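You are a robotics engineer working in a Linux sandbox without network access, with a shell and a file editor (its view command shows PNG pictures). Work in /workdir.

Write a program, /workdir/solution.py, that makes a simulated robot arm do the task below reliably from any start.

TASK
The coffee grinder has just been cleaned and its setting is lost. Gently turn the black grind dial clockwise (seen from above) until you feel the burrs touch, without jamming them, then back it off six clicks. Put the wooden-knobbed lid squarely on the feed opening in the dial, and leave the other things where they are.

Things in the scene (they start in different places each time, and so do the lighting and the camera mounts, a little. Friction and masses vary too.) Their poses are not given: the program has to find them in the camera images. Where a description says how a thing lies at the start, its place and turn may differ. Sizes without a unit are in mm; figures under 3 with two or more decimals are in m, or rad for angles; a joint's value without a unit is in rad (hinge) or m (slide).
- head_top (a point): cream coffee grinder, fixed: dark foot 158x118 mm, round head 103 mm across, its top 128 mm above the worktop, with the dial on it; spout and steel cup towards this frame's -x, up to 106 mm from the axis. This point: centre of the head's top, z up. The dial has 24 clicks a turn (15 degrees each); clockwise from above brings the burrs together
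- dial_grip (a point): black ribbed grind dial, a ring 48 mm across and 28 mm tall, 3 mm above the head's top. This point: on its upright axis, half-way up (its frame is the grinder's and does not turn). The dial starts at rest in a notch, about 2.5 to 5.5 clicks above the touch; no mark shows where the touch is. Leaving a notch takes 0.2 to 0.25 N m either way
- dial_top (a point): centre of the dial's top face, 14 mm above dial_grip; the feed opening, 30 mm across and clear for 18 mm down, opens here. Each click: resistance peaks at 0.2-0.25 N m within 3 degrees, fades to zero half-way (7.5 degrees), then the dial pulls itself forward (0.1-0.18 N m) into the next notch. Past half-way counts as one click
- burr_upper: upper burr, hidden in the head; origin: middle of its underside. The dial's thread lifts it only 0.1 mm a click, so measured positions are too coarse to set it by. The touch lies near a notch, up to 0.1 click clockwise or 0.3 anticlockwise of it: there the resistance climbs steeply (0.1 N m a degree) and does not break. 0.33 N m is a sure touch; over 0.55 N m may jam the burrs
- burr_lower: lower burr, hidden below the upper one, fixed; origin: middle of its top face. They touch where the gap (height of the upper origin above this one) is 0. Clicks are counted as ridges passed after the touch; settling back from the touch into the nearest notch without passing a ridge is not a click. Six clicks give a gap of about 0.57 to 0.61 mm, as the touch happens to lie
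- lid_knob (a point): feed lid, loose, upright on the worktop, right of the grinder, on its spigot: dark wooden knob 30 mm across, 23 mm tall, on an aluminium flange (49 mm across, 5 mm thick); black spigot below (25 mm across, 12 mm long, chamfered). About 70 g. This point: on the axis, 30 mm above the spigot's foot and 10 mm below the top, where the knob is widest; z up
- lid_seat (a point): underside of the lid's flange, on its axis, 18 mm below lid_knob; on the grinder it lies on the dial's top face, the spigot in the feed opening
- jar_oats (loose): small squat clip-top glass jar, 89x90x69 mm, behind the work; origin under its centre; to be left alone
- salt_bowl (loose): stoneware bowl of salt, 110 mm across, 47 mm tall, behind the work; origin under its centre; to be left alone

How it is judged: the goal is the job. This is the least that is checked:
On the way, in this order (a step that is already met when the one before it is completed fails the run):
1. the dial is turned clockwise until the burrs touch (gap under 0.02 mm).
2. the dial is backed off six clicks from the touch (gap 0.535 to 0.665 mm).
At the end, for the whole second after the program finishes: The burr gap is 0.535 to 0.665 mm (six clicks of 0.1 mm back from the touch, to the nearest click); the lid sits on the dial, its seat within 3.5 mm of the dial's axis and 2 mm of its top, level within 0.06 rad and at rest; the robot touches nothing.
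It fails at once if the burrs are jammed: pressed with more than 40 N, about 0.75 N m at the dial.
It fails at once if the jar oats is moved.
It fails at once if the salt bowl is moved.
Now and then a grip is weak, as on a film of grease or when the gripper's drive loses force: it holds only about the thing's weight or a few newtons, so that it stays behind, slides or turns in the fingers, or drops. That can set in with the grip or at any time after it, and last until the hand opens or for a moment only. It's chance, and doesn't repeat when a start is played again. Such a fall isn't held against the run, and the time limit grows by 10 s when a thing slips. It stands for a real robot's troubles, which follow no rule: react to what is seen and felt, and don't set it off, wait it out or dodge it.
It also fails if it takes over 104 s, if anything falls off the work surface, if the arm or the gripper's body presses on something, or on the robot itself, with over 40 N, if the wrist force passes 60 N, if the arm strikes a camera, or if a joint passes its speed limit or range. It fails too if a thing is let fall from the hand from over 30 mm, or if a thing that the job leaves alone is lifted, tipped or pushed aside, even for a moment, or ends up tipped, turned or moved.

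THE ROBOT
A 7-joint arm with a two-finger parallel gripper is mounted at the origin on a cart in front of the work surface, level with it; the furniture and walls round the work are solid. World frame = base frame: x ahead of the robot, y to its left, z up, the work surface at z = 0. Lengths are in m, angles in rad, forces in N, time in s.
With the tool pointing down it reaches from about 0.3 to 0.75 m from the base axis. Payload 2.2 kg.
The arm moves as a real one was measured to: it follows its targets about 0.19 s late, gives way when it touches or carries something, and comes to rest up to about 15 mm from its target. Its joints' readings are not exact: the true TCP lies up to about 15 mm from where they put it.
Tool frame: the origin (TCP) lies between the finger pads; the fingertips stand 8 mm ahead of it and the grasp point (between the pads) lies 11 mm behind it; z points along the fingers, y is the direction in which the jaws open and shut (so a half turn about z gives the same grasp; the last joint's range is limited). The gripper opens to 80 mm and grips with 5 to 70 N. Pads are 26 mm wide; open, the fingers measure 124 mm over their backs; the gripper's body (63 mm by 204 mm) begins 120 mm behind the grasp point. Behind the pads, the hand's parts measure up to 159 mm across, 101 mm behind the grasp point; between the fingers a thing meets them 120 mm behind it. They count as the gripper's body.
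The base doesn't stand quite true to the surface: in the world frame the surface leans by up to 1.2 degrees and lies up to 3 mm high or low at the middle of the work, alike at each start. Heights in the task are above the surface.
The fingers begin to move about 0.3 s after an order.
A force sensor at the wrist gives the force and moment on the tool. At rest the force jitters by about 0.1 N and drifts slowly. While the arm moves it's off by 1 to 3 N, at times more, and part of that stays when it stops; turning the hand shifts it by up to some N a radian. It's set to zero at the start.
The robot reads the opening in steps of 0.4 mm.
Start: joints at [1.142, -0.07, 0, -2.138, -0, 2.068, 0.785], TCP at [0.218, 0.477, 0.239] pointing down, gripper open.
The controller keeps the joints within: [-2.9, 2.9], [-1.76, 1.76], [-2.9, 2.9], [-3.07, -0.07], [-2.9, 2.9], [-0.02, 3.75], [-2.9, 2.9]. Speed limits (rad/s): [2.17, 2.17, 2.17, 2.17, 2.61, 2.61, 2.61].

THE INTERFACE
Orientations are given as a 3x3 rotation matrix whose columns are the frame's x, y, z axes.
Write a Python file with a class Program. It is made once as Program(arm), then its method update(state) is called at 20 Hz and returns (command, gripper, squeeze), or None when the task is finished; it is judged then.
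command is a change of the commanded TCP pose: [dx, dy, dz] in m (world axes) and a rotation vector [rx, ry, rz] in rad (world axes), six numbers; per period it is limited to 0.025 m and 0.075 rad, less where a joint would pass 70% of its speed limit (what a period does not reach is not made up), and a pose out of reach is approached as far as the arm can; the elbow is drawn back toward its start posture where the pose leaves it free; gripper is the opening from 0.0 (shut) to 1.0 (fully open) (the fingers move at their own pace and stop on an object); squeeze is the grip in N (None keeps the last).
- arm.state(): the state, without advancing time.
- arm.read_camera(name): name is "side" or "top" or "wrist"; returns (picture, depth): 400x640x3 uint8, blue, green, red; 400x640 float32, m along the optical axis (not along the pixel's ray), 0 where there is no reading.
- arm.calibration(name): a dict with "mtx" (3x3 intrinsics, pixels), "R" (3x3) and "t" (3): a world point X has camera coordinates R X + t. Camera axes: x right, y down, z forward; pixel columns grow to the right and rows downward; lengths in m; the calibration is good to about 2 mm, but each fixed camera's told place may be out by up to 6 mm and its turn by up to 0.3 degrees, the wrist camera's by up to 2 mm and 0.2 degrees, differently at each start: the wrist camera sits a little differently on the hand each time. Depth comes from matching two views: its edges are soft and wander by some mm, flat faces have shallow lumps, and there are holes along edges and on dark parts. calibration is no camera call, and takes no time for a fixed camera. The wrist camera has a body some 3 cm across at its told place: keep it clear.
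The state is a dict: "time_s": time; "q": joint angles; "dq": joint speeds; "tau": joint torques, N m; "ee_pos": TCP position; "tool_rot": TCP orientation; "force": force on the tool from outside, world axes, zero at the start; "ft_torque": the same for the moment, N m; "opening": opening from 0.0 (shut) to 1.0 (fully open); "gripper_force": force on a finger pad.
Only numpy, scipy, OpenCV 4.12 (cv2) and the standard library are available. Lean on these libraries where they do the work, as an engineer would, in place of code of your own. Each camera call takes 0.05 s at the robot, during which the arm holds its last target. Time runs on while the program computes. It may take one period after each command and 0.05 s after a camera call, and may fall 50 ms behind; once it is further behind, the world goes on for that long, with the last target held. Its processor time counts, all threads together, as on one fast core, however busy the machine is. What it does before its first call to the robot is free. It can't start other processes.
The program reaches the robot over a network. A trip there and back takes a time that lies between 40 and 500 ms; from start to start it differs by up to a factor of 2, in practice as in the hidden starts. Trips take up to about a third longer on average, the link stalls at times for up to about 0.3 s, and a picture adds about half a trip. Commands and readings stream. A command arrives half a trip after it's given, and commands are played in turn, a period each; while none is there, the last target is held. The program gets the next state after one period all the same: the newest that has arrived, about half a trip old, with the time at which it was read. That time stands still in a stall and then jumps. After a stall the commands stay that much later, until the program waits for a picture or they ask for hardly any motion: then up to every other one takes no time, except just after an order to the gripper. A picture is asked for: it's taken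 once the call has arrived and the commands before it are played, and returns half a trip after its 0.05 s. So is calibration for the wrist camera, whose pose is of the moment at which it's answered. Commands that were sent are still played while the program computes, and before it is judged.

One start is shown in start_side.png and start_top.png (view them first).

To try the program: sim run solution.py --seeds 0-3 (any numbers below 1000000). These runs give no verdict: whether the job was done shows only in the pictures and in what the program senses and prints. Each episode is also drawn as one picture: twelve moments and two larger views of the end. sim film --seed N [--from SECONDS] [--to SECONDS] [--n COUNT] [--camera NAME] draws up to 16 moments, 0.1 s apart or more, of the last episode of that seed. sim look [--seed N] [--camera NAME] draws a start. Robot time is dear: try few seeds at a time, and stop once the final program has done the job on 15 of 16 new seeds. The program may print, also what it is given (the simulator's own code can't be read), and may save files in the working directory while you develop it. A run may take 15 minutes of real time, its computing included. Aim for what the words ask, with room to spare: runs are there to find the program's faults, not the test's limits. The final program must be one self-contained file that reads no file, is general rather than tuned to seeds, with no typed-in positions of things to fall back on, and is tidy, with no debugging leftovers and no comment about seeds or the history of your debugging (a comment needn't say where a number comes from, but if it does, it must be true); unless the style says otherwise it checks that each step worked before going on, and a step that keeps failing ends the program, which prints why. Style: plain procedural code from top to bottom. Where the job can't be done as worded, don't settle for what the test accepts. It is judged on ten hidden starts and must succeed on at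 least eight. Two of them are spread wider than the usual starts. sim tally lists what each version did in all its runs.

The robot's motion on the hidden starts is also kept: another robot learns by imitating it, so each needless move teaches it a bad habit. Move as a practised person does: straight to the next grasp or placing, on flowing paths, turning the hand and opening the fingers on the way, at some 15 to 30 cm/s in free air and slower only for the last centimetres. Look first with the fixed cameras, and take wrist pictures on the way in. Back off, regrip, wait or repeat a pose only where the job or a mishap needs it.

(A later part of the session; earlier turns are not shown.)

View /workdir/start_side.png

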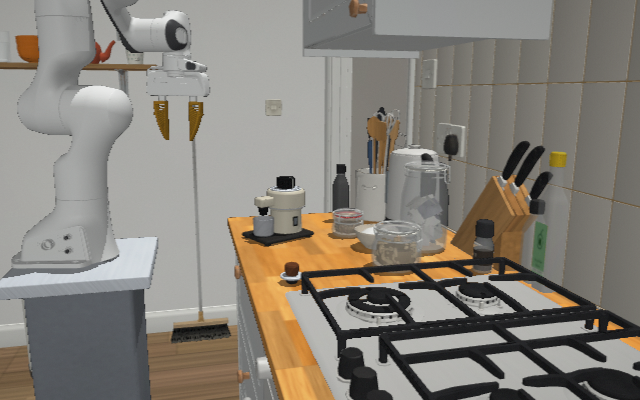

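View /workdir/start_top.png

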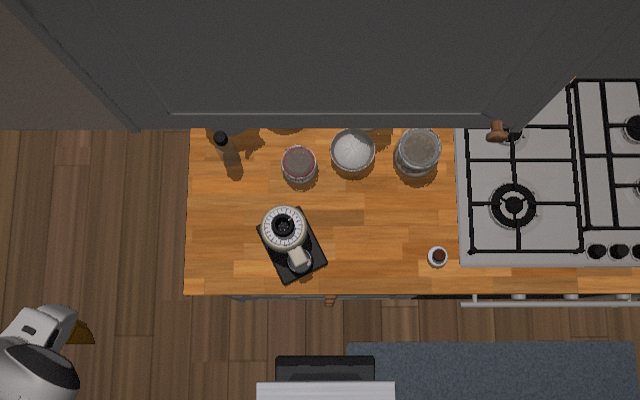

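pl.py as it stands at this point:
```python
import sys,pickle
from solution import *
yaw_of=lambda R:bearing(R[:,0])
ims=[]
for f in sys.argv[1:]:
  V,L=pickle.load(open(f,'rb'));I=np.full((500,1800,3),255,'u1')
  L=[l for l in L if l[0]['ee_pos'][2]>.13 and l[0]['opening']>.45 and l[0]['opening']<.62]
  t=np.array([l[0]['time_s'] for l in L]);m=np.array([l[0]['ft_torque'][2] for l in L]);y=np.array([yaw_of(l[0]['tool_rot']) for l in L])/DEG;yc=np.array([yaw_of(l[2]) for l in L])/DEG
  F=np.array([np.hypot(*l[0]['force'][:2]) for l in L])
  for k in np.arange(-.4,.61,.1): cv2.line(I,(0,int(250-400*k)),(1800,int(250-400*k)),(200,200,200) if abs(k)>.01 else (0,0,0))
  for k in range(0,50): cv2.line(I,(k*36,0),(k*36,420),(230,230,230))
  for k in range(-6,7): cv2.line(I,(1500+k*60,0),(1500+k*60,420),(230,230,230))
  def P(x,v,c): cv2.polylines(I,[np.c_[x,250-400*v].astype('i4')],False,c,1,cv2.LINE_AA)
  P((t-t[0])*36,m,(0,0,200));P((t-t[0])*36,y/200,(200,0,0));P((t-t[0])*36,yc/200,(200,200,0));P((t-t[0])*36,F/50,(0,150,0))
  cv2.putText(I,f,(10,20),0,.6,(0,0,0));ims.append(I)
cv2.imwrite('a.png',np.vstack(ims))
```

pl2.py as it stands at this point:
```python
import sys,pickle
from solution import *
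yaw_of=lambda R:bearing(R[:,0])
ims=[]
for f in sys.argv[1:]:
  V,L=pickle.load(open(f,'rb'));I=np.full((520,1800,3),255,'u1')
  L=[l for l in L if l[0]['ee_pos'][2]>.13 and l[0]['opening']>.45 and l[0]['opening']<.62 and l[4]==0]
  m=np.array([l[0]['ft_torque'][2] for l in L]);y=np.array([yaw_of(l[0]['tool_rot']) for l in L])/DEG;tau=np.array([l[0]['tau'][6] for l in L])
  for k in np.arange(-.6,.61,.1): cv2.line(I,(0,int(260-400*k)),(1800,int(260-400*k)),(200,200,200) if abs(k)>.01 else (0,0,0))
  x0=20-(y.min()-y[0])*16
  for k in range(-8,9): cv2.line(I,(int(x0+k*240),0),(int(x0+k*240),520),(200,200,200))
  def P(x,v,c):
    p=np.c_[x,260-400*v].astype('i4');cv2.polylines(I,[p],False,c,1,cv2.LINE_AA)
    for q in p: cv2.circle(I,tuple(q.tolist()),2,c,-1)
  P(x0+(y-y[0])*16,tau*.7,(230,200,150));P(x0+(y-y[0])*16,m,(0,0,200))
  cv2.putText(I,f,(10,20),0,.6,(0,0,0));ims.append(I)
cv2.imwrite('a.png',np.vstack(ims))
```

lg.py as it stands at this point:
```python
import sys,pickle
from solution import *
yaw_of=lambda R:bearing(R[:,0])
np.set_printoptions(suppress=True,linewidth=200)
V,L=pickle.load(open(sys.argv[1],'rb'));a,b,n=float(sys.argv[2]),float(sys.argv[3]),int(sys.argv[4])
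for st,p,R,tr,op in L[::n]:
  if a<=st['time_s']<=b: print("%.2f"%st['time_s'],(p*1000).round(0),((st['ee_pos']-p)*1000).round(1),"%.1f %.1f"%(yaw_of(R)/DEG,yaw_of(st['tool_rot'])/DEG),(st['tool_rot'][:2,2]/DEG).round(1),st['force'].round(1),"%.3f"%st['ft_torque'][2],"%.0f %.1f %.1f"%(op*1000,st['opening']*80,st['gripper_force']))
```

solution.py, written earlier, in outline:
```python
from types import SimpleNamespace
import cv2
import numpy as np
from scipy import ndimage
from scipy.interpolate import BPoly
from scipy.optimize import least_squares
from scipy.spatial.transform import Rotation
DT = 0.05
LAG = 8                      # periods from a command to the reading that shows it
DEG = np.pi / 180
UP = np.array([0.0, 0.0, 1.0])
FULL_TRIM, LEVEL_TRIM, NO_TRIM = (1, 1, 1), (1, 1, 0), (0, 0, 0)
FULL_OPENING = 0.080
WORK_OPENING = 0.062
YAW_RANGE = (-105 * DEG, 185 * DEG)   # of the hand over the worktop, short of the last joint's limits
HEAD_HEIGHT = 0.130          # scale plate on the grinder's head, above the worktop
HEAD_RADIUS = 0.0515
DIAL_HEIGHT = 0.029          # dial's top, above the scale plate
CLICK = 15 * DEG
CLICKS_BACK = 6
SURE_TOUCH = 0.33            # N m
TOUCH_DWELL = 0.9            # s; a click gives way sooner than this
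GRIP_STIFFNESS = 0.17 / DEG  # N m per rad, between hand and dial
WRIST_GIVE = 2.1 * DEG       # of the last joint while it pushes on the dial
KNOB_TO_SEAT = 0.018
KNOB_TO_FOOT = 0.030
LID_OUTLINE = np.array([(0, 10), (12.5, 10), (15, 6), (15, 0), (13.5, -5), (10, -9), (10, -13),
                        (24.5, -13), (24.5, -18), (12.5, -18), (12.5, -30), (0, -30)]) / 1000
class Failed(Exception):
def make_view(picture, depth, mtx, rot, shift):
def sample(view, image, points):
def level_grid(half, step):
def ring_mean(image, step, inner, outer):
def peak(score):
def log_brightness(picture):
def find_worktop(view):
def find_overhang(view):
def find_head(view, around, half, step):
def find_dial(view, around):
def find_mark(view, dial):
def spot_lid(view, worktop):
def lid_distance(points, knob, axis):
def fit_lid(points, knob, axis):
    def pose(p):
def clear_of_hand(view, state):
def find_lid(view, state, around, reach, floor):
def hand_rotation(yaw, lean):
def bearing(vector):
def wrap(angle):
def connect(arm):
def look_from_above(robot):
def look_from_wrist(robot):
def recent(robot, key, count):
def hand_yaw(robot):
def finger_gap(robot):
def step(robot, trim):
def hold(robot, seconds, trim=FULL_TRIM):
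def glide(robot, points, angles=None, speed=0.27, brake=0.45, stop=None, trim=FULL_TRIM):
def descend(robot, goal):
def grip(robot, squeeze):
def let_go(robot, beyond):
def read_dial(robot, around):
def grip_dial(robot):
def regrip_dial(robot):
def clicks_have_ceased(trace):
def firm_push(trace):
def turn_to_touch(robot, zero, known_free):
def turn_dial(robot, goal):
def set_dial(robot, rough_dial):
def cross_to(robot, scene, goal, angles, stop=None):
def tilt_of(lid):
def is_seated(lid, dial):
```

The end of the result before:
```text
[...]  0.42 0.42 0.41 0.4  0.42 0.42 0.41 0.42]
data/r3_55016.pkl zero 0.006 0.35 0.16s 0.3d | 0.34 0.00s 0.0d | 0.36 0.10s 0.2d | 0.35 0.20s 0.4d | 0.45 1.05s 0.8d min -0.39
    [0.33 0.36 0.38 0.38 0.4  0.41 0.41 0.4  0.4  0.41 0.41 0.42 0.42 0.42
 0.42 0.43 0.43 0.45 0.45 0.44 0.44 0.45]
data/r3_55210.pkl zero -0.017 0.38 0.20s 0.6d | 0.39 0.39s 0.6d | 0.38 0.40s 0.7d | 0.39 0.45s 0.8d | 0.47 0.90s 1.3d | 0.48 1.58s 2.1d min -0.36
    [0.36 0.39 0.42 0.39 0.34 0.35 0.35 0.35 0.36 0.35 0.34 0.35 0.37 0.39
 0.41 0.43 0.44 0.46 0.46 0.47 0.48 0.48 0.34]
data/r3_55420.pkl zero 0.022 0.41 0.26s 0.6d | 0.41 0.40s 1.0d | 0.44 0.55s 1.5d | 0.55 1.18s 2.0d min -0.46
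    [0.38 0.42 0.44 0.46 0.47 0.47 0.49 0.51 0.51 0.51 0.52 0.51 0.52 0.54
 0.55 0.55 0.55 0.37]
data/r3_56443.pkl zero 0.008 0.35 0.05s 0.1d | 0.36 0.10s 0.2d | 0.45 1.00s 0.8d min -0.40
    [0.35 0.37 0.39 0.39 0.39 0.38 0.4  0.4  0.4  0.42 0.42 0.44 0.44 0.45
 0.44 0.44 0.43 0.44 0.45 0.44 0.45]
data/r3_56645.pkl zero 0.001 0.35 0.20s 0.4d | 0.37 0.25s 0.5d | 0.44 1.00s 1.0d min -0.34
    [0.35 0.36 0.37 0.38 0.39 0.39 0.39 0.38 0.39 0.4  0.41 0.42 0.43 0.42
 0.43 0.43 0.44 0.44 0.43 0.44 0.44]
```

```bash
cd /workdir; python3 pl.py data/r3_55210.pkl data/r3_55420.pkl data/r3_53966.pkl; cp a.png b.png; python3 pl2.py data/r3_55210.pkl data/r3_55420.pkl data/r3_53966.pkl data/r3_55016.pkl; python3 lg.py data/r3_55210.pkl 5 24 8;echo; python3 lg.py data/r3_55016.pkl 28 42 3
```

View /workdir/a.png

View /workdir/b.png

```text
5.04 [522. 106. 151.] [1.7 0.6 1.6] 20.0 19.7 [-0.5 -1.2] [ 0.4 -0.4  0.1] -0.017 0 63.2 0.0
5.44 [522. 106. 151.] [ 2.5 -1.6  1.4] 16.8 19.5 [-0.5 -1. ] [-0.1 -2.   3.6] 0.005 0 45.1 25.0
5.85 [522. 106. 151.] [ 2.6 -1.7  1.4] 14.5 17.7 [-0.5 -0.9] [-0.6 -2.3  3.1] 0.254 0 45.1 25.0
6.24 [522. 106. 151.] [ 2.6 -1.8  1.4] 13.5 16.2 [-0.5 -0.8] [-0.  -2.1  4.1] 0.371 0 45.1 25.0
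6.57 [522. 106. 151.] [ 2.6 -2.   1.4] 11.0 14.8 [-0.5 -0.8] [-0.  -1.7  3.6] 0.155 0 45.1 25.0
7.04 [522. 106. 151.] [ 2.7 -2.1  1.4] 8.2 12.4 [-0.5 -0.7] [ 0.1 -2.2  4. ] 0.039 0 45.1 25.0
7.44 [522. 106. 151.] [ 2.7 -2.2  1.4] 7.0 11.0 [-0.5 -0.7] [ 0.1 -2.3  3.8] 0.079 0 45.1 25.0
7.84 [522. 106. 151.] [ 2.7 -2.4  1.4] 4.1 8.7 [-0.6 -0.6] [ 0.  -2.5  4.1] 0.005 0 45.1 25.0
8.24 [522. 106. 151.] [ 2.8 -2.6  1.4] 1.5 6.0 [-0.6 -0.6] [-0.1 -2.7  4.2] -0.011 0 45.1 25.0
8.64 [522. 106. 151.] [ 2.8 -2.7  1.4] -0.1 4.0 [-0.6 -0.6] [-0.2 -2.8  4.3] 0.108 0 45.1 25.0
9.05 [522. 106. 151.] [ 2.8 -2.9  1.4] -0.7 1.9 [-0.6 -0.6] [-0.5 -3.4  4.4] 0.315 0 45.1 25.0
9.45 [522. 106. 151.] [ 2.8 -2.9  1.4] -1.2 1.2 [-0.6 -0.5] [-0.7 -3.5  4.2] 0.367 0 45.1 25.0
9.84 [522. 106. 151.] [ 2.8 -3.   1.4] -3.4 0.1 [-0.6 -0.5] [-1.2 -3.4  4.3] 0.135 0 45.1 25.0
10.25 [522. 106. 151.] [ 2.9 -3.1  1.4] -4.8 -1.4 [-0.6 -0.5] [-1.4 -3.6  4.9] 0.140 0 45.1 25.0
10.64 [522. 106. 151.] [ 2.9 -3.2  1.4] -6.8 -2.8 [-0.6 -0.5] [-1.6 -3.5  4.3] 0.091 0 45.1 25.0
11.04 [522. 106. 151.] [ 2.9 -3.3  1.4] -9.0 -5.1 [-0.6 -0.5] [-2.5 -3.9  4.7] 0.054 0 45.1 25.0
11.44 [522. 106. 151.] [ 2.9 -3.5  1.4] -11.0 -6.9 [-0.6 -0.4] [-2.3 -4.6  4.8] 0.013 0 45.1 25.0
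11.85 [522. 106. 151.] [ 2.9 -3.6  1.4] -13.5 -9.2 [-0.6 -0.4] [-2.3 -4.5  4.9] 0.007 0 45.1 25.0
12.24 [522. 106. 151.] [ 2.9 -3.8  1.4] -15.1 -11.4 [-0.6 -0.4] [-2.3 -4.7  5.4] 0.140 0 45.1 25.0
12.64 [522. 106. 151.] [ 2.8 -3.9  1.4] -15.8 -13.1 [-0.6 -0.4] [-2.4 -4.7  5.2] 0.300 0 45.1 25.0
13.04 [522. 106. 151.] [ 2.8 -3.9  1.4] -16.3 -13.8 [-0.6 -0.4] [-2.4 -5.   5.1] 0.360 0 45.1 25.0
13.44 [522. 106. 151.] [ 2.8 -4.   1.4] -18.7 -15.0 [-0.6 -0.4] [-2.4 -5.   4.7] 0.142 0 45.1 25.0
13.84 [522. 106. 151.] [ 2.8 -4.1  1.4] -20.1 -16.7 [-0.6 -0.4] [-2.6 -5.1  4.7] 0.166 0 45.1 25.0
14.24 [522. 106. 151.] [ 2.7 -4.2  1.4] -22.0 -18.1 [-0.6 -0.4] [-2.7 -5.   4.8] 0.115 0 45.1 25.0
14.64 [522. 106. 151.] [ 2.6 -4.4  1.4] -24.6 -20.6 [-0.6 -0.4] [-2.5 -4.9  4.6] 0.066 0 45.1 25.0
15.04 [522. 106. 151.] [ 2.6 -4.5  1.4] -26.8 -22.6 [-0.6 -0.4] [-2.4 -5.1  5. ] 0.001 0 45.1 25.0
15.44 [522. 106. 151.] [ 2.6 -4.7  1.4] -29.2 -24.9 [-0.6 -0.4] [-2.4 -5.3  5.3] 0.018 0 45.1 25.0
15.83 [522. 106. 151.] [ 2.5 -4.8  1.4] -30.2 -27.0 [-0.6 -0.4] [-2.5 -5.   5. ] 0.235 0 45.1 25.0
16.25 [522. 106. 151.] [ 2.4 -4.9  1.4] -30.9 -28.4 [-0.6 -0.4] [-2.6 -5.3  4.8] 0.347 0 45.1 25.0
16.63 [522. 106. 151.] [ 2.4 -4.9  1.4] -31.8 -29.0 [-0.6 -0.4] [-2.9 -5.3  5. ] 0.223 0 45.1 25.0
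17.05 [522. 106. 151.] [ 2.4 -5.   1.4] -33.8 -30.1 [-0.6 -0.4] [-2.7 -5.6  5.1] 0.151 0 45.1 25.0
17.44 [522. 106. 151.] [ 2.3 -5.1  1.4] -36.0 -32.2 [-0.6 -0.4] [-3.1 -5.7  4.6] 0.064 0 45.1 25.0
17.84 [522. 106. 151.] [ 2.3 -5.2  1.4] -37.7 -33.7 [-0.6 -0.4] [-2.9 -5.5  4.7] 0.052 0 45.1 25.0
18.24 [522. 106. 151.] [ 2.2 -5.3  1.4] -40.4 -36.0 [-0.6 -0.4] [-2.7 -5.8  5.2] 0.010 0 45.1 25.0
18.64 [522. 106. 151.] [ 2.  -5.4  1.4] -42.6 -38.3 [-0.6 -0.4] [-3.2 -5.4  5.1] 0.004 0 45.1 25.0
19.04 [522. 106. 151.] [ 2.  -5.6  1.4] -44.6 -40.5 [-0.6 -0.4] [-3.4 -5.9  5. ] 0.081 0 45.1 25.0
19.44 [522. 106. 151.] [ 1.9 -5.7  1.4] -45.4 -42.6 [-0.6 -0.4] [-3.6 -5.8  5.1] 0.305 0 45.1 25.0
19.84 [522. 106. 151.] [ 1.8 -5.7  1.4] -45.8 -43.5 [-0.6 -0.4] [-3.5 -5.8  5. ] 0.410 0 45.1 25.0
20.24 [522. 106. 151.] [ 1.8 -5.7  1.4] -46.0 -43.9 [-0.6 -0.4] [-3.2 -6.   5. ] 0.449 0 45.1 25.0
20.64 [522. 106. 151.] [ 1.8 -5.8  1.4] -47.8 -44.6 [-0.7 -0.4] [-3.1 -6.2  5.1] 0.242 0 45.1 25.0
21.04 [522. 106. 151.] [ 1.7 -5.8  1.4] -48.0 -45.5 [-0.7 -0.4] [-3.4 -6.2  4.9] 0.382 0 45.1 25.0
21.45 [522. 106. 151.] [ 1.7 -5.8  1.5] -49.1 -46.5 [-0.7 -0.4] [-3.2 -6.4  5.2] 0.327 0 45.1 25.0
21.84 [522. 106. 151.] [ 1.6 -5.8  1.4] -49.4 -47.1 [-0.7 -0.4] [-3.5 -6.3  5.2] 0.451 0 45.1 25.0
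22.72 [522. 106. 151.] [ 1.6 -5.8  1.4] -40.8 -45.0 [-0.7 -0.4] [-1.1 -6.4  3.7] 0.192 0 45.1 25.0
23.12 [522. 106. 151.] [ 1.7 -5.6  1.5] -30.8 -40.9 [-0.6 -0.4] [ 0.4 -5.7  2. ] 0.007 0 45.1 25.0
23.52 [522. 106. 151.] [ 2.1 -5.   1.5] -20.8 -31.7 [-0.6 -0.3] [ 2.  -4.7 -0.5] -0.040 0 45.1 25.0
23.91 [522. 106. 151.] [ 2.4 -4.5  1.5] -10.8 -22.1 [-0.5 -0.3] [ 2.1 -4.3 -0.4] -0.334 0 45.1 25.0

28.13 [547. -93.  47.] [ 1.3  0.8 -8.7] 0.0 0.6 [-0.7 -0.3] [0.5 0.2 0.3] 0.002 0 26.6 20.0
28.28 [543. -93.  69.] [  5.2   0.5 -30.9] 0.0 0.6 [-0.7 -0.3] [0.7 0.3 0.8] 0.021 0 26.6 20.0
28.44 [536. -91. 104.] [ 12.4  -1.2 -65. ] 0.0 0.6 [-0.6 -0.2] [ 0.5  0.7 -1.5] 0.003 0 26.6 20.0
28.58 [529. -85. 144.] [ 23.5  -7.2 -93.4] 0.0 0.5 [ 0.1 -0.2] [ 1.1  0.7 -1.9] 0.001 0 26.6 20.0
28.73 [520. -69. 180.] [  30.5  -20.9 -101.6] 0.0 0.5 [0.1 0.2] [ 0.2  0.2 -1.6] 0.017 0 26.6 20.0
28.88 [510. -39. 205.] [ 34.8 -45.7 -85.2] 0.0 0.6 [0.2 0.5] [ 1.6  0.  -0.3] 0.001 0 26.6 20.0
29.03 [501.  -2. 216.] [ 35.6 -70.9 -54.4] 0.0 0.5 [0.3 0.8] [ 1.3 -0.6 -1.7] 0.010 0 26.6 20.0
29.18 [493.  38. 221.] [ 35.6 -85.2 -25.3] 0.0 0.5 [0.5 0.9] [-0.  -1.2  0.7] 0.002 0 26.6 20.0
29.33 [486.  75. 222.] [ 34.  -84.2  -8.6] 0.0 0.7 [0.7 0.9] [-0.4  0.6 -0.3] 0.004 0 26.6 20.0
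29.48 [481. 102. 220.] [ 29.4 -69.7  -2.5] 0.0 0.9 [0.6 0.7] [ 1.6  1.6 -0.1] -0.011 0 26.6 20.0
29.63 [478. 119. 218.] [ 23.2 -48.5  -0.8] 0.0 1.1 [0.5 0.4] [ 0.4  0.7 -1.4] -0.004 0 26.6 20.0
29.77 [477. 126. 216.] [ 17.1 -27.2   0.3] 0.0 1.1 [0.3 0.2] [-0.4  1.1 -0.6] 0.004 0 26.6 20.0
29.93 [477. 126. 216.] [11.5 -7.4 -0.6] 0.0 1.1 [0.2 0.1] [ 0.3  1.1 -0.7] -0.019 0 26.6 20.0
30.08 [477. 126. 216.] [ 8.7  0.8 -1.5] 0.0 1.0 [0.1 0.1] [ 0.3  1.1 -1. ] 0.009 0 26.6 20.0
30.61 [479. 124. 214.] [ 6.7  3.  -0.2] 0.0 0.8 [0.  0.1] [ 0.5  0.3 -0.8] -0.000 0 26.6 20.0
30.77 [479. 123. 210.] [5.8 4.2 3.6] 0.0 0.8 [0.  0.1] [ 0.4  0.5 -0.3] -0.001 0 26.6 20.0
30.91 [480. 123. 206.] [5.2 3.4 7.2] 0.0 0.7 [-0.   0.1] [ 0.5  0.7 -0.3] -0.010 0 26.6 20.0
31.06 [480. 123. 202.] [3.  1.3 8.8] 0.0 0.5 [-0.4  0.1] [ 0.6  0.7 -0.5] 0.006 0 26.6 20.0
31.21 [480. 123. 198.] [-0.6  0.2  9.3] 0.0 0.5 [-0.9  0. ] [ 0.7  0.6 -1. ] -0.007 0 26.6 20.0
31.36 [480. 123. 193.] [-3.3 -0.1 10. ] 0.0 0.5 [-1.1 -0. ] [ 1.   1.1 -0.9] 0.025 0 26.6 20.0
31.51 [480. 123. 189.] [-4.5 -0.2 10.9] 0.0 0.5 [-1.1  0. ] [ 0.2  0.1 -0.8] -0.017 0 26.6 20.0
31.66 [480. 123. 185.] [-5.3 -0.3 12. ] 0.0 0.5 [-1.   0.1] [ 0.4  1.  -0.5] -0.023 0 26.6 20.0
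31.81 [480. 123. 181.] [-4.7 -0.4 15. ] 0.0 0.5 [-0.8  0.1] [0.3 0.3 2.3] 0.006 0 26.6 20.0
31.96 [480. 123. 190.] [-4.1 -0.3  5.6] 0.0 0.5 [-0.6  0.2] [0.1 0.1 4.3] 0.006 0 26.6 20.0
32.12 [480. 123. 207.] [ -3.2  -0.2 -12. ] 0.0 0.5 [-0.5  0.3] [-0.2  0.4  5.2] 0.002 0 26.6 20.0
32.26 [480. 123. 215.] [ -3.   -0.2 -20.2] 0.0 0.4 [-0.4  0.3] [-0.6  0.   3.9] 0.038 0 26.6 20.0
32.41 [480. 123. 216.] [ -1.8   0.2 -19.5] 0.0 0.5 [-0.3  0.4] [ 0.   0.4 -1.4] 0.005 0 26.6 20.0
32.56 [480. 123. 216.] [  3.    1.6 -13.2] 0.0 0.5 [0.3 0.5] [ 0.4  0.  -0.5] 0.013 0 26.6 20.0
32.68 [480. 123. 214.] [ 5.7  1.9 -7.1] 0.0 0.5 [0.5 0.6] [ 0.6  0.7 -0.3] 0.002 0 26.6 20.0
33.29 [479. 123. 210.] [ 6.5  1.6 -1.4] 0.0 0.4 [0.5 0.7] [ 0.3  0.5 -0.5] -0.003 0 26.6 20.0
33.44 [479. 123. 206.] [6.5 1.6 2.8] 0.0 0.4 [0.5 0.7] [ 0.2  0.6 -0.6] -0.006 0 26.6 20.0
33.59 [479. 123. 202.] [6.  1.7 6.5] 0.0 0.4 [0.5 0.7] [ 0.5  0.4 -0.3] 0.004 0 26.6 20.0
33.74 [479. 123. 197.] [3.4 1.1 8. ] 0.0 0.4 [0.1 0.6] [ 0.4  0.5 -0.1] 0.011 0 26.6 20.0
33.89 [479. 123. 193.] [-0.2  0.   8.5] 0.0 0.4 [-0.3  0.5] [ 0.7  0.4 -0.8] 0.002 0 26.6 20.0
34.04 [479. 123. 189.] [-3.6 -1.   9.2] 0.0 0.4 [-0.8  0.4] [ 0.5  0.1 -0.4] 0.017 0 26.6 20.0
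34.20 [479. 123. 185.] [-4.6 -1.3 11.2] 0.0 0.4 [-0.8  0.4] [0.5 0.4 2.1] 0.017 0 26.6 20.0
34.34 [479. 123. 188.] [-4.1 -1.3  7.8] 0.0 0.4 [-0.7  0.5] [0.3 0.  4. ] 0.006 0 26.6 20.0
34.49 [479. 123. 204.] [-3.4 -1.3 -8.7] 0.0 0.4 [-0.5  0.5] [-0.1 -0.3  5.7] 0.029 0 26.6 20.0
34.65 [479. 123. 214.] [ -3.3  -1.2 -18.8] 0.0 0.4 [-0.5  0.6] [-0.7 -0.8  4.3] 0.032 0 26.6 20.0
34.79 [479. 123. 216.] [ -2.1  -0.5 -18.7] 0.0 0.4 [-0.3  0.6] [ 0.8  0.2 -0.9] 0.012 0 26.6 20.0
34.94 [479. 123. 216.] [  2.    1.2 -13.7] 0.0 0.5 [0.2 0.7] [ 0.3  0.9 -0.3] 0.014 0 26.6 20.0
35.09 [479. 124. 214.] [ 4.   1.5 -8.4] 0.0 0.5 [0.5 0.8] [ 0.7  0.1 -0.3] 0.010 0 26.6 20.0
35.59 [479. 124. 210.] [ 4.1  0.9 -3.7] 0.0 0.5 [0.5 0.8] [ 0.2  0.3 -0.4] -0.005 0 26.6 20.0
35.74 [479. 124. 206.] [4.1 1.  0.6] 0.0 0.5 [0.5 0.8] [ 0.3  0.3 -0.5] 0.009 0 26.6 20.0
35.89 [479. 124. 202.] [3.9 1.2 4.6] 0.0 0.5 [0.5 0.8] [ 0.5  0.3 -0.4] -0.002 0 26.6 20.0
36.05 [479. 124. 197.] [1.7 0.6 6.6] 0.0 0.5 [0.2 0.8] [ 0.7  0.4 -0.3] 0.008 0 26.6 20.0
36.19 [479. 124. 193.] [-1.4 -0.3  7.5] 0.0 0.5 [-0.2  0.7] [ 0.5  1.2 -0. ] 0.007 0 26.6 20.0
36.34 [479. 124. 189.] [-4.6 -1.3  8.4] 0.0 0.5 [-0.6  0.6] [ 0.5  0.4 -0.4] 0.007 0 26.6 20.0
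36.49 [479. 124. 185.] [-4.9 -1.5 11.1] 0.0 0.4 [-0.7  0.6] [0.5 0.2 2. ] 0.025 0 26.6 20.0
36.64 [479. 124. 188.] [-4.2 -1.4  7.5] 0.0 0.4 [-0.5  0.6] [-0.  -0.3  4.3] 0.002 0 26.6 20.0
36.79 [479. 124. 204.] [-3.3 -1.3 -9.2] 0.0 0.5 [-0.4  0.6] [-0.2 -0.3  6. ] 0.003 0 26.6 20.0
36.94 [479. 124. 214.] [ -3.   -1.2 -19.3] 0.0 0.5 [-0.3  0.7] [-0.5 -0.3  5.2] 0.027 0 26.6 20.0
37.09 [479. 124. 216.] [ -2.   -0.6 -19.5] 0.0 0.5 [-0.2  0.7] [ 0.2  0.1 -0.8] -0.007 0 26.6 20.0
37.24 [479. 124. 216.] [  1.8   0.9 -15.1] 0.0 0.6 [0.3 0.8] [ 0.6  0.7 -0.4] -0.014 0 26.6 20.0
37.39 [479. 124. 214.] [  4.3   2.  -10.1] 0.0 0.6 [0.5 0.9] [ 0.7  0.6 -0.2] -0.008 0 26.6 20.0
37.89 [479. 124. 210.] [ 4.7  2.  -5.4] 0.0 0.6 [0.5 0.9] [ 0.4  0.7 -0.7] -0.012 0 26.6 20.0
38.03 [479. 124. 206.] [ 4.7  2.  -1.2] 0.0 0.6 [0.5 0.9] [ 0.2  0.8 -1. ] -0.004 0 26.6 20.0
38.18 [479. 124. 202.] [4.6 1.6 2.8] 0.0 0.5 [0.5 0.9] [ 0.5  0.3 -0.6] 0.012 0 26.6 20.0
38.33 [479. 124. 197.] [2.6 0.8 4.9] 0.0 0.5 [0.2 0.8] [ 0.2  0.4 -0.5] -0.013 0 26.6 20.0
38.48 [479. 124. 193.] [-0.8 -0.1  5.6] 0.0 0.5 [-0.2  0.7] [ 0.4  0.3 -0.8] 0.008 0 26.6 20.0
38.63 [479. 124. 189.] [-4.  -0.9  6.5] 0.0 0.5 [-0.6  0.6] [1.  0.5 1.8] 0.016 0 26.6 20.0
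38.78 [479. 124. 185.] [-3.6 -0.7 10.2] 0.0 0.5 [-0.5  0.7] [1.2 0.7 1.3] 0.026 0 26.6 20.0
38.93 [479. 124. 181.] [-2.6 -0.2 12.6] 0.0 0.5 [-0.3  0.7] [1.4 1.5 2.4] 0.017 0 26.6 20.0
39.08 [479. 124. 179.] [-2.5  0.2  9.2] 0.0 0.5 [-0.3  0.7] [1.1 1.3 0.9] 0.003 0 26.6 20.0
39.24 [479. 124. 182.] [-2.3 -0.1  4.2] 0.0 0.5 [-0.4  0.7] [-1.5  0.6  7.5] 0.018 62 26.6 20.0
39.38 [479. 124. 182.] [-2.3 -0.1  4.2] 0.0 0.5 [-0.4  0.7] [-1.5  0.6  7.4] 0.017 62 26.6 20.0
39.53 [479. 124. 182.] [-2.3 -0.1  4.2] 0.0 0.5 [-0.4  0.7] [-1.4  0.6  7.4] 0.021 62 26.6 20.0
39.68 [479. 124. 186.] [-3.3 -0.8 -2.4] 0.0 0.5 [-0.6  0.6] [-0.3  0.1 -0.5] 0.004 62 36.6 0.0
39.83 [479. 124. 204.] [ -4.   -1.3 -23.2] 0.0 0.4 [-0.9  0.6] [ 0.4  0.9 -0.1] 0.001 62 51.0 0.0
39.98 [479. 124. 220.] [ -4.   -1.3 -39.8] 0.0 0.4 [-0.9  0.6] [ 0.2  0.4 -0.6] -0.000 62 61.4 0.0
40.13 [479. 124. 226.] [  0.   -0.1 -39.4] 0.0 0.5 [-0.2  0.7] [ 1.1 -0.3 -0.1] 0.013 62 62.1 0.0
40.28 [479. 124. 227.] [  2.6   0.7 -23.4] 0.0 0.5 [0.2 0.8] [ 1.2 -0.1  0.7] 0.015 62 62.1 0.0
40.43 [479. 124. 227.] [  3.5   0.9 -10.3] 0.0 0.5 [0.6 0.9] [0.3 0.2 1.2] 0.013 62 62.1 0.0
```

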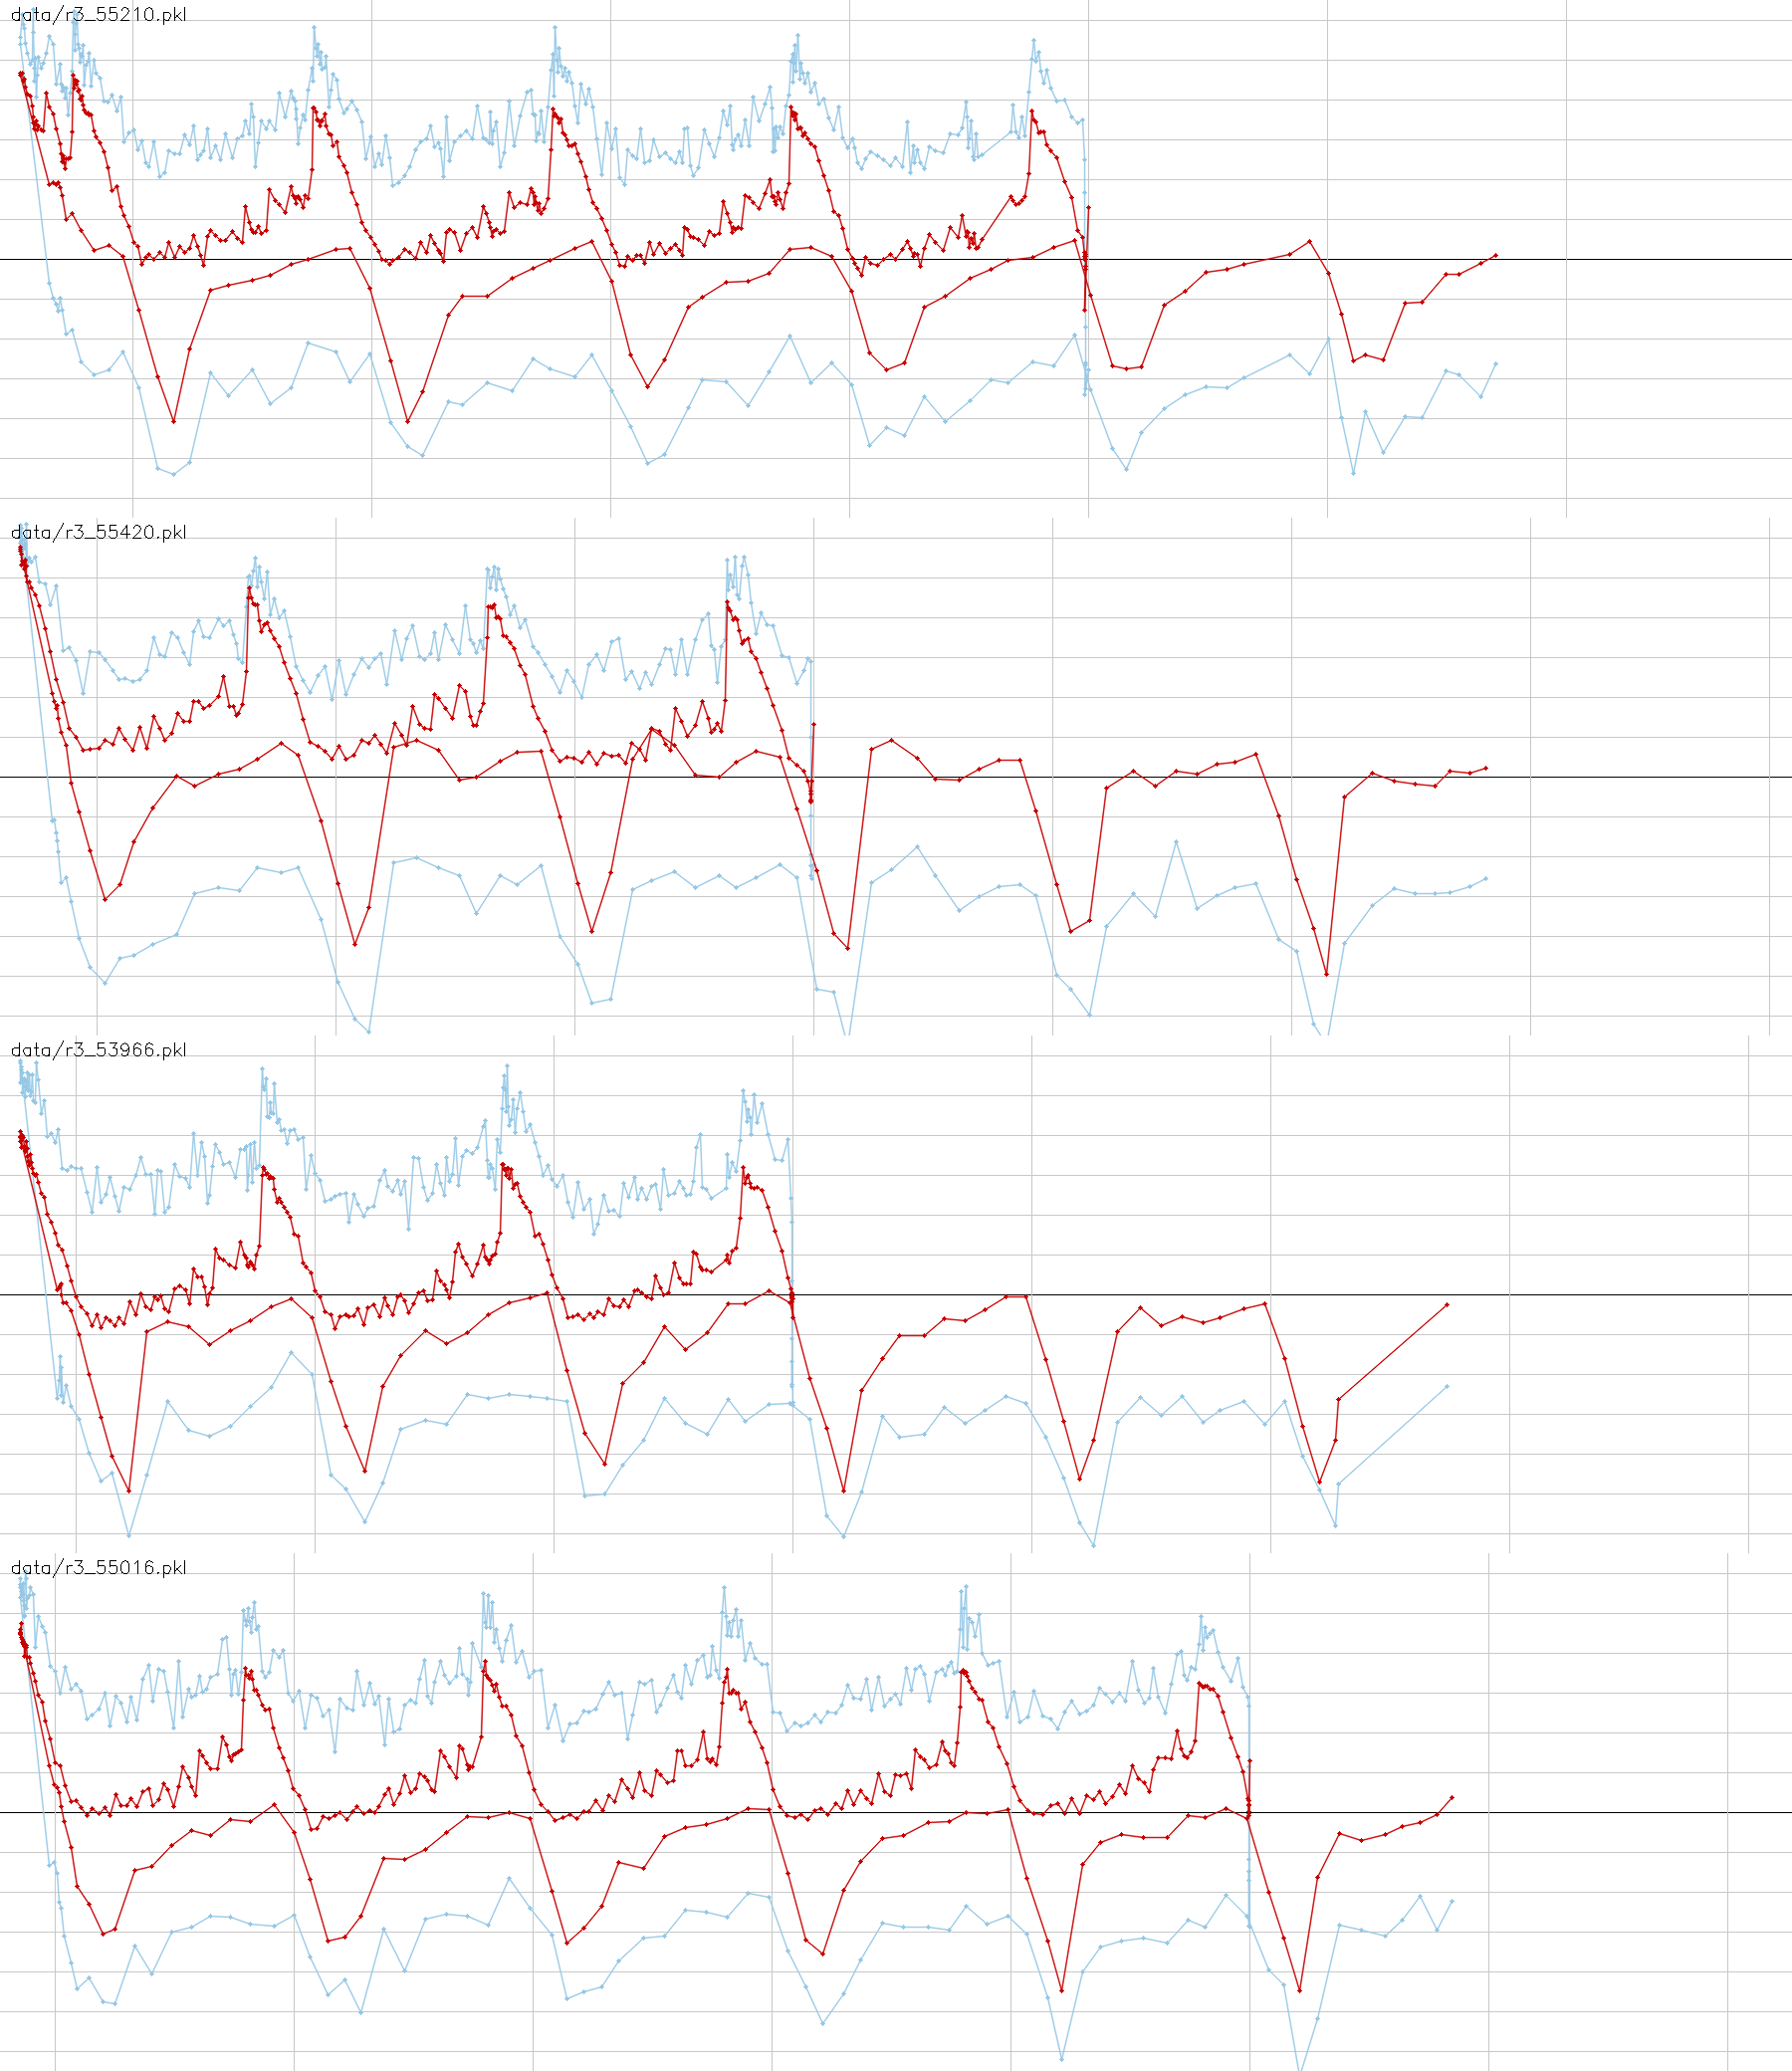

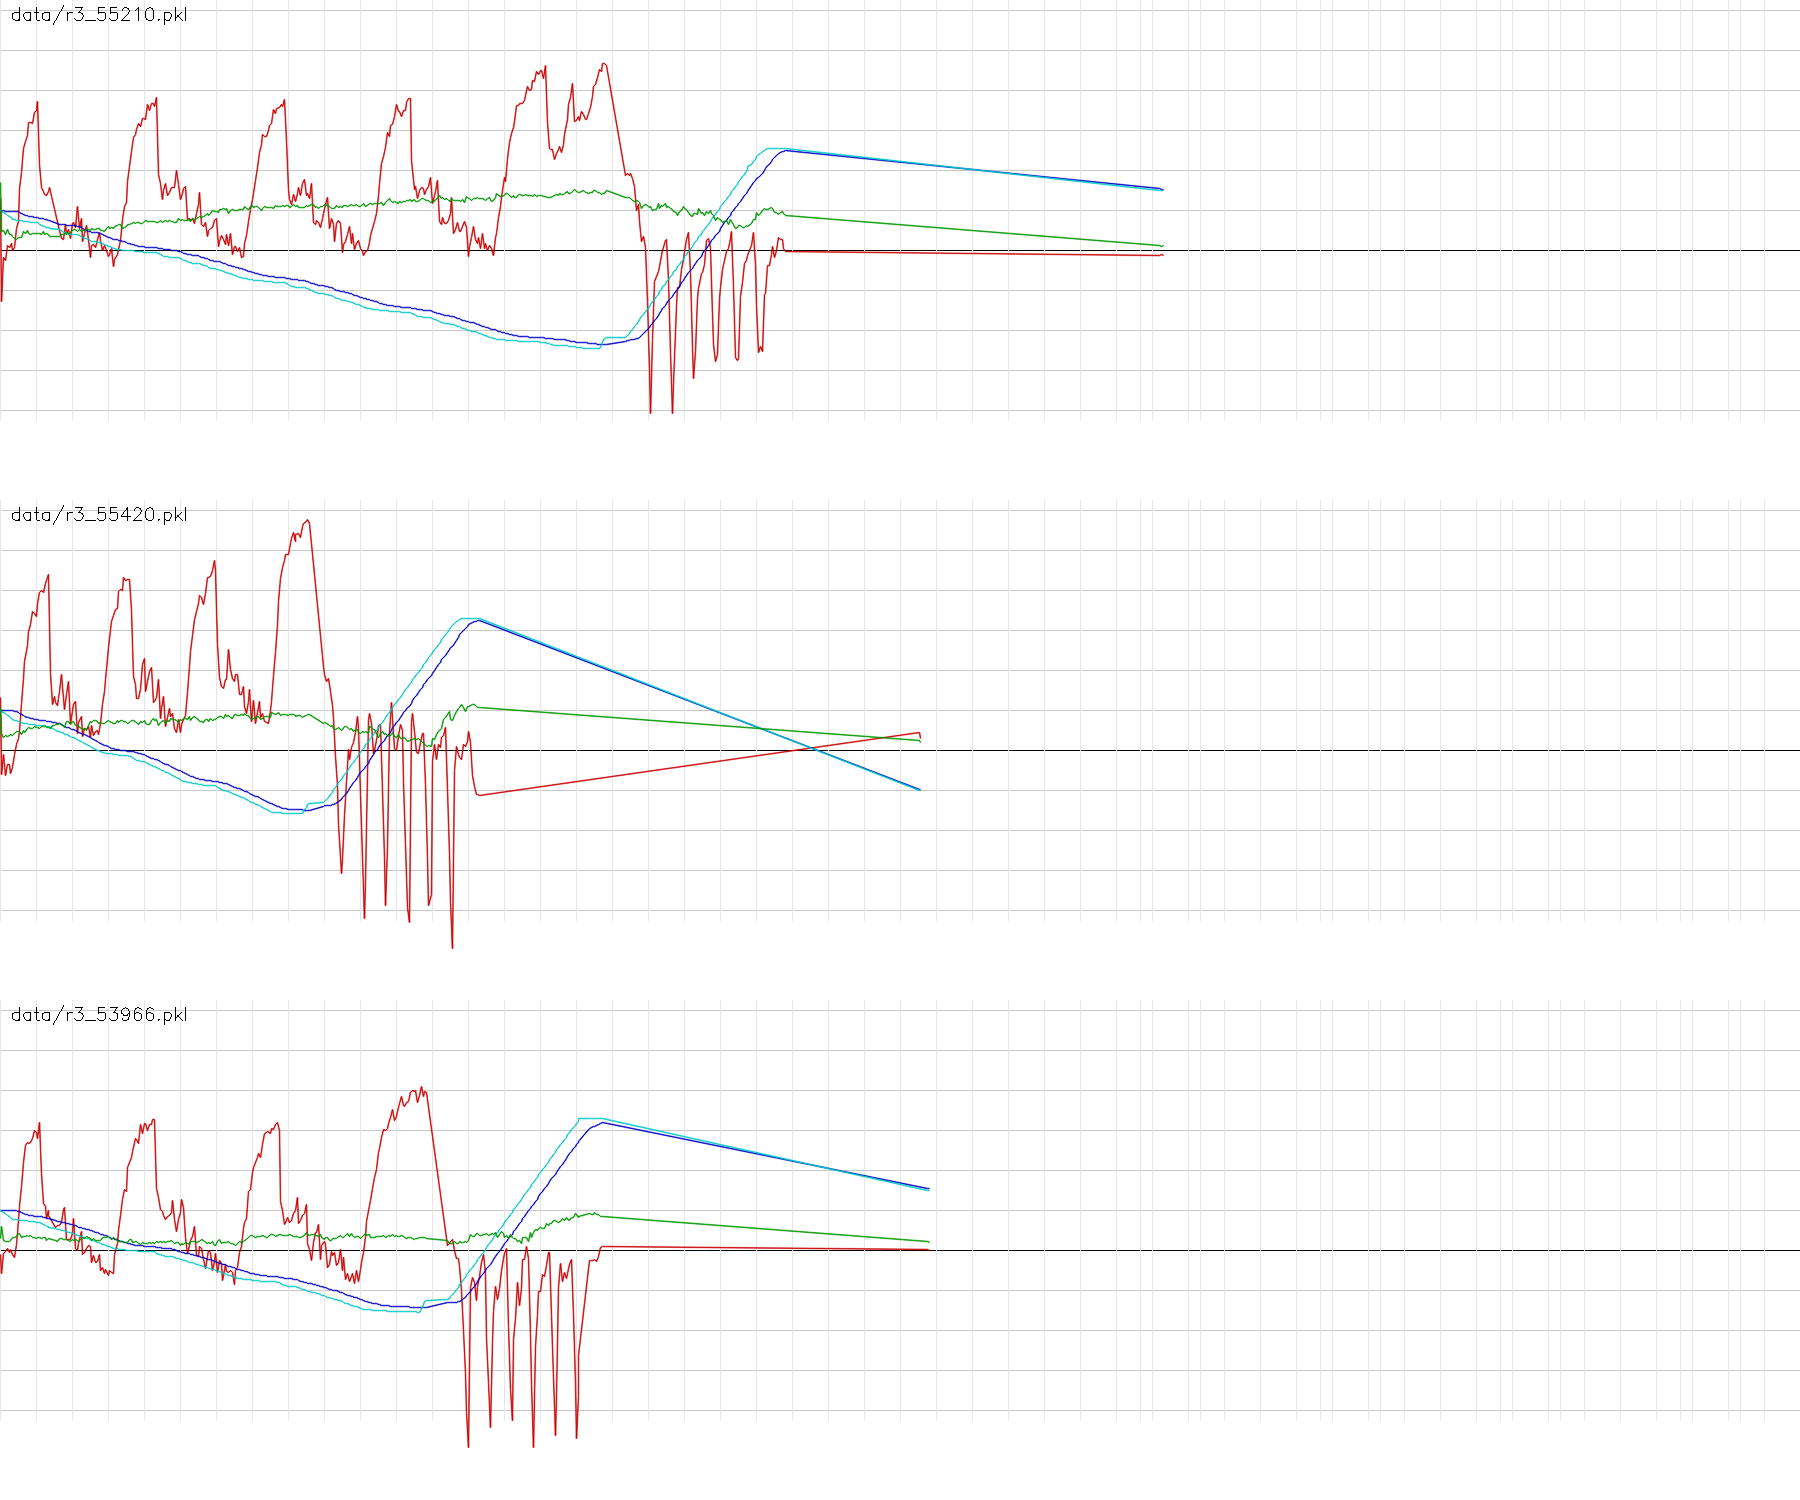

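```bash
cd /workdir; cat > t9.py <<'E'
from solution import *
import pickle,glob,sys
np.set_printoptions(suppress=True,linewidth=200,precision=1)
for f in sys.argv[1:]:
    V,L=pickle.load(open(f,'rb'));print(f)
    op=np.array([l[4] for l in L]);t=np.array([l[0]['time_s'] for l in L]);ee=np.array([l[0]['ee_pos'] for l in L]);p=np.array([l[1] for l in L]);tr=np.array([l[3][:3] for l in L])
    cl=np.where((op[1:]==0)&(op[:-1]>0))[0]
    for i in cl: j=i+12;print('  grasp raw',(ee[j]-p[j]-tr[j])*1000,'err',(ee[j]-p[j])*1000,'trim',tr[j]*1000)
    ts=[v[1]['time_s'] for v in V[1:] if v[1]['opening']<.4 and v[1]['opening']>.2]
    for T in ts:
        i=np.searchsorted(t,T)+1;z0=ee[i,2];o=[];o2=[]
        for dz in (0,.003,.006,.01,.014,.018,.024,.03):
            k=np.where(ee[i:i+50,2]<=z0-dz)[0]
            if len(k): j=i+k[0];o.append((ee[j]-p[max(j-7,i)]-tr[j-7])[:2]*1000);o2.append((ee[j]-p[j])[:2]*1000)
        print('  seat raw',*o);print('       err',*o2)
E
python3 t9.py data/r3*
```

```text
data/r3_53966.pkl
  grasp raw [ 1.7 -4.1  3.3] err [ 1.8 -0.3  1.2] trim [ 0.1  3.8 -2.1]
  grasp raw [-1.9 -2.2  2.3] err [-1.   0.5  0.1] trim [ 0.9  2.7 -2.2]
  seat raw [ 1.1 -4.8] [ 0.3 -5.2] [-0.4 -5. ] [-1.3 -4.7] [-0.8 -4.3] [-0.5 -4. ] [-0.5 -3.8]
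       err [ 0.7 -2.5] [-0.  -1.8] [-1.  -0.9] [-1.9 -0.1] [-1.3  0.8] [-0.6  1.2] [-0.1  1.2]
data/r3_55016.pkl
  grasp raw [ 1.9 -4.3  3.5] err [ 1.4 -0.3  1.9] trim [-0.5  4.  -1.7]
  grasp raw [-2.9 -2.   2.1] err [-0.4  0.8  0.3] trim [ 2.5  2.8 -1.8]
  seat raw [5.3 1.8] [ 6.2 -0.5] [ 4.3 -1.1] [ 2.8 -1.2] [ 1.5 -1.2] [ 0.8 -1.4]
       err [6.3 3.6] [3.  1.3] [-0.6  0.2] [-3.3 -0.1] [-4.8 -0.2] [-4.7 -0.4]
  seat raw [6.2 0.2] [6.1 1.2] [4.  0.7] [1.6 0.1]
       err [6.4 1.6] [3.4 1.1] [-0.2  0. ] [-3.6 -1. ]
  seat raw [5.3 0.6] [4.7 1.4] [2.4 0.7] [0.2 0.2]
       err [4.2 1. ] [0.8 0.3] [-2.5 -0.7] [-5.2 -1.5]
  seat raw [5.6 1.8] [5.1 1.5] [2.7 0.9] [2.1 1.1] [2.4 1.6] [1.8 1.5] [-1.1 -0.1]
       err [4.6 2. ] [1.5 0.5] [-2.1 -0.5] [-3.3 -0.6] [-2.5  0.1] [-2.5  0.2] [-4.1 -1.3]
data/r3_55210.pkl
  grasp raw [ 1.8 -3.6  3.3] err [1.7 0.6 1.6] trim [-0.   4.2 -1.7]
  grasp raw [-1.7  1.4  2.4] err [-0.6  1.6  0.8] trim [ 1.1  0.3 -1.7]
  seat raw [1.5 3.5] [2.  0.8] [1.6 0.7] [1.  0.8] [-0.2  0.6] [-1.   0.4] [-0.7  1.4]
       err [1.2 3. ] [1.  0.5] [0.1 0.2] [-0.7  0.1] [-2.1 -0.1] [-2.9 -0.3] [-1.8  0.7]
data/r3_55420.pkl
  grasp raw [ 2.8 -4.1  3.4] err [1.9 0.5 2. ] trim [-0.9  4.7 -1.4]
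  grasp raw [-4.4  2.8  3.9] err [1.8 1.6 2.6] trim [ 6.2 -1.2 -1.2]
  seat raw [-0.3  3. ] [-1.4 -1. ] [-2.6 -1.7] [-3.8 -1.8] [-5.2 -2.3] [-5. -2.] [-5.7 -2.4]
       err [-3.2  1.1] [-2.9 -1.2] [-3.5 -2.1] [-4.5 -2.2] [-5.3 -2.3] [-3.2 -0.9] [-2.8 -0.8]
data/r3_56443.pkl
  grasp raw [ 0.4 -4.4  3.1] err [ 1.1 -0.   2. ] trim [ 0.7  4.4 -1.1]
  grasp raw [-1.1 -0.3  2.8] err [0.1 0.7 1.4] trim [ 1.1  1.  -1.3]
  seat raw [ 1.  -1.9] [-0.3 -2.2] [-1.1 -2.1] [-2.4 -2. ] [-3.9 -2. ]
       err [-1.3 -1.5] [-2.7 -1.2] [-3.4 -1. ] [-4.5 -0.5] [-5.6 -0.2]
  seat raw [4.6 1.2] [5.7 1.7] [4.4 1.4] [1.5 0.6] [1.  0.7] [1.  0.8] [-1.2  0.5]
       err [8.2 2.5] [5.4 1.4] [2.7 0.7] [-2.2 -0.6] [-3.  -0.8] [-2.7 -0.5] [-2.9 -0.3]
data/r3_56645.pkl
  grasp raw [ 1.9 -4.3  3.6] err [ 1.3 -0.1  2.3] trim [-0.6  4.2 -1.4]
  grasp raw [-1.5 -2.1  2.3] err [-0.6  0.3  0.7] trim [ 0.9  2.3 -1.6]
  seat raw [ 2.8 -2.8] [ 2.5 -3.7] [ 1.9 -3.6] [ 1.1 -3.5] [ 0.2 -3.6] [ 0.  -3.5] [-0.1 -3.3]
       err [ 1.4 -1. ] [ 0.5 -1. ] [-0.5 -0.4] [-1.6  0. ] [-2.6  0.2] [-2.5  0.4] [-1.8  0.5]
```

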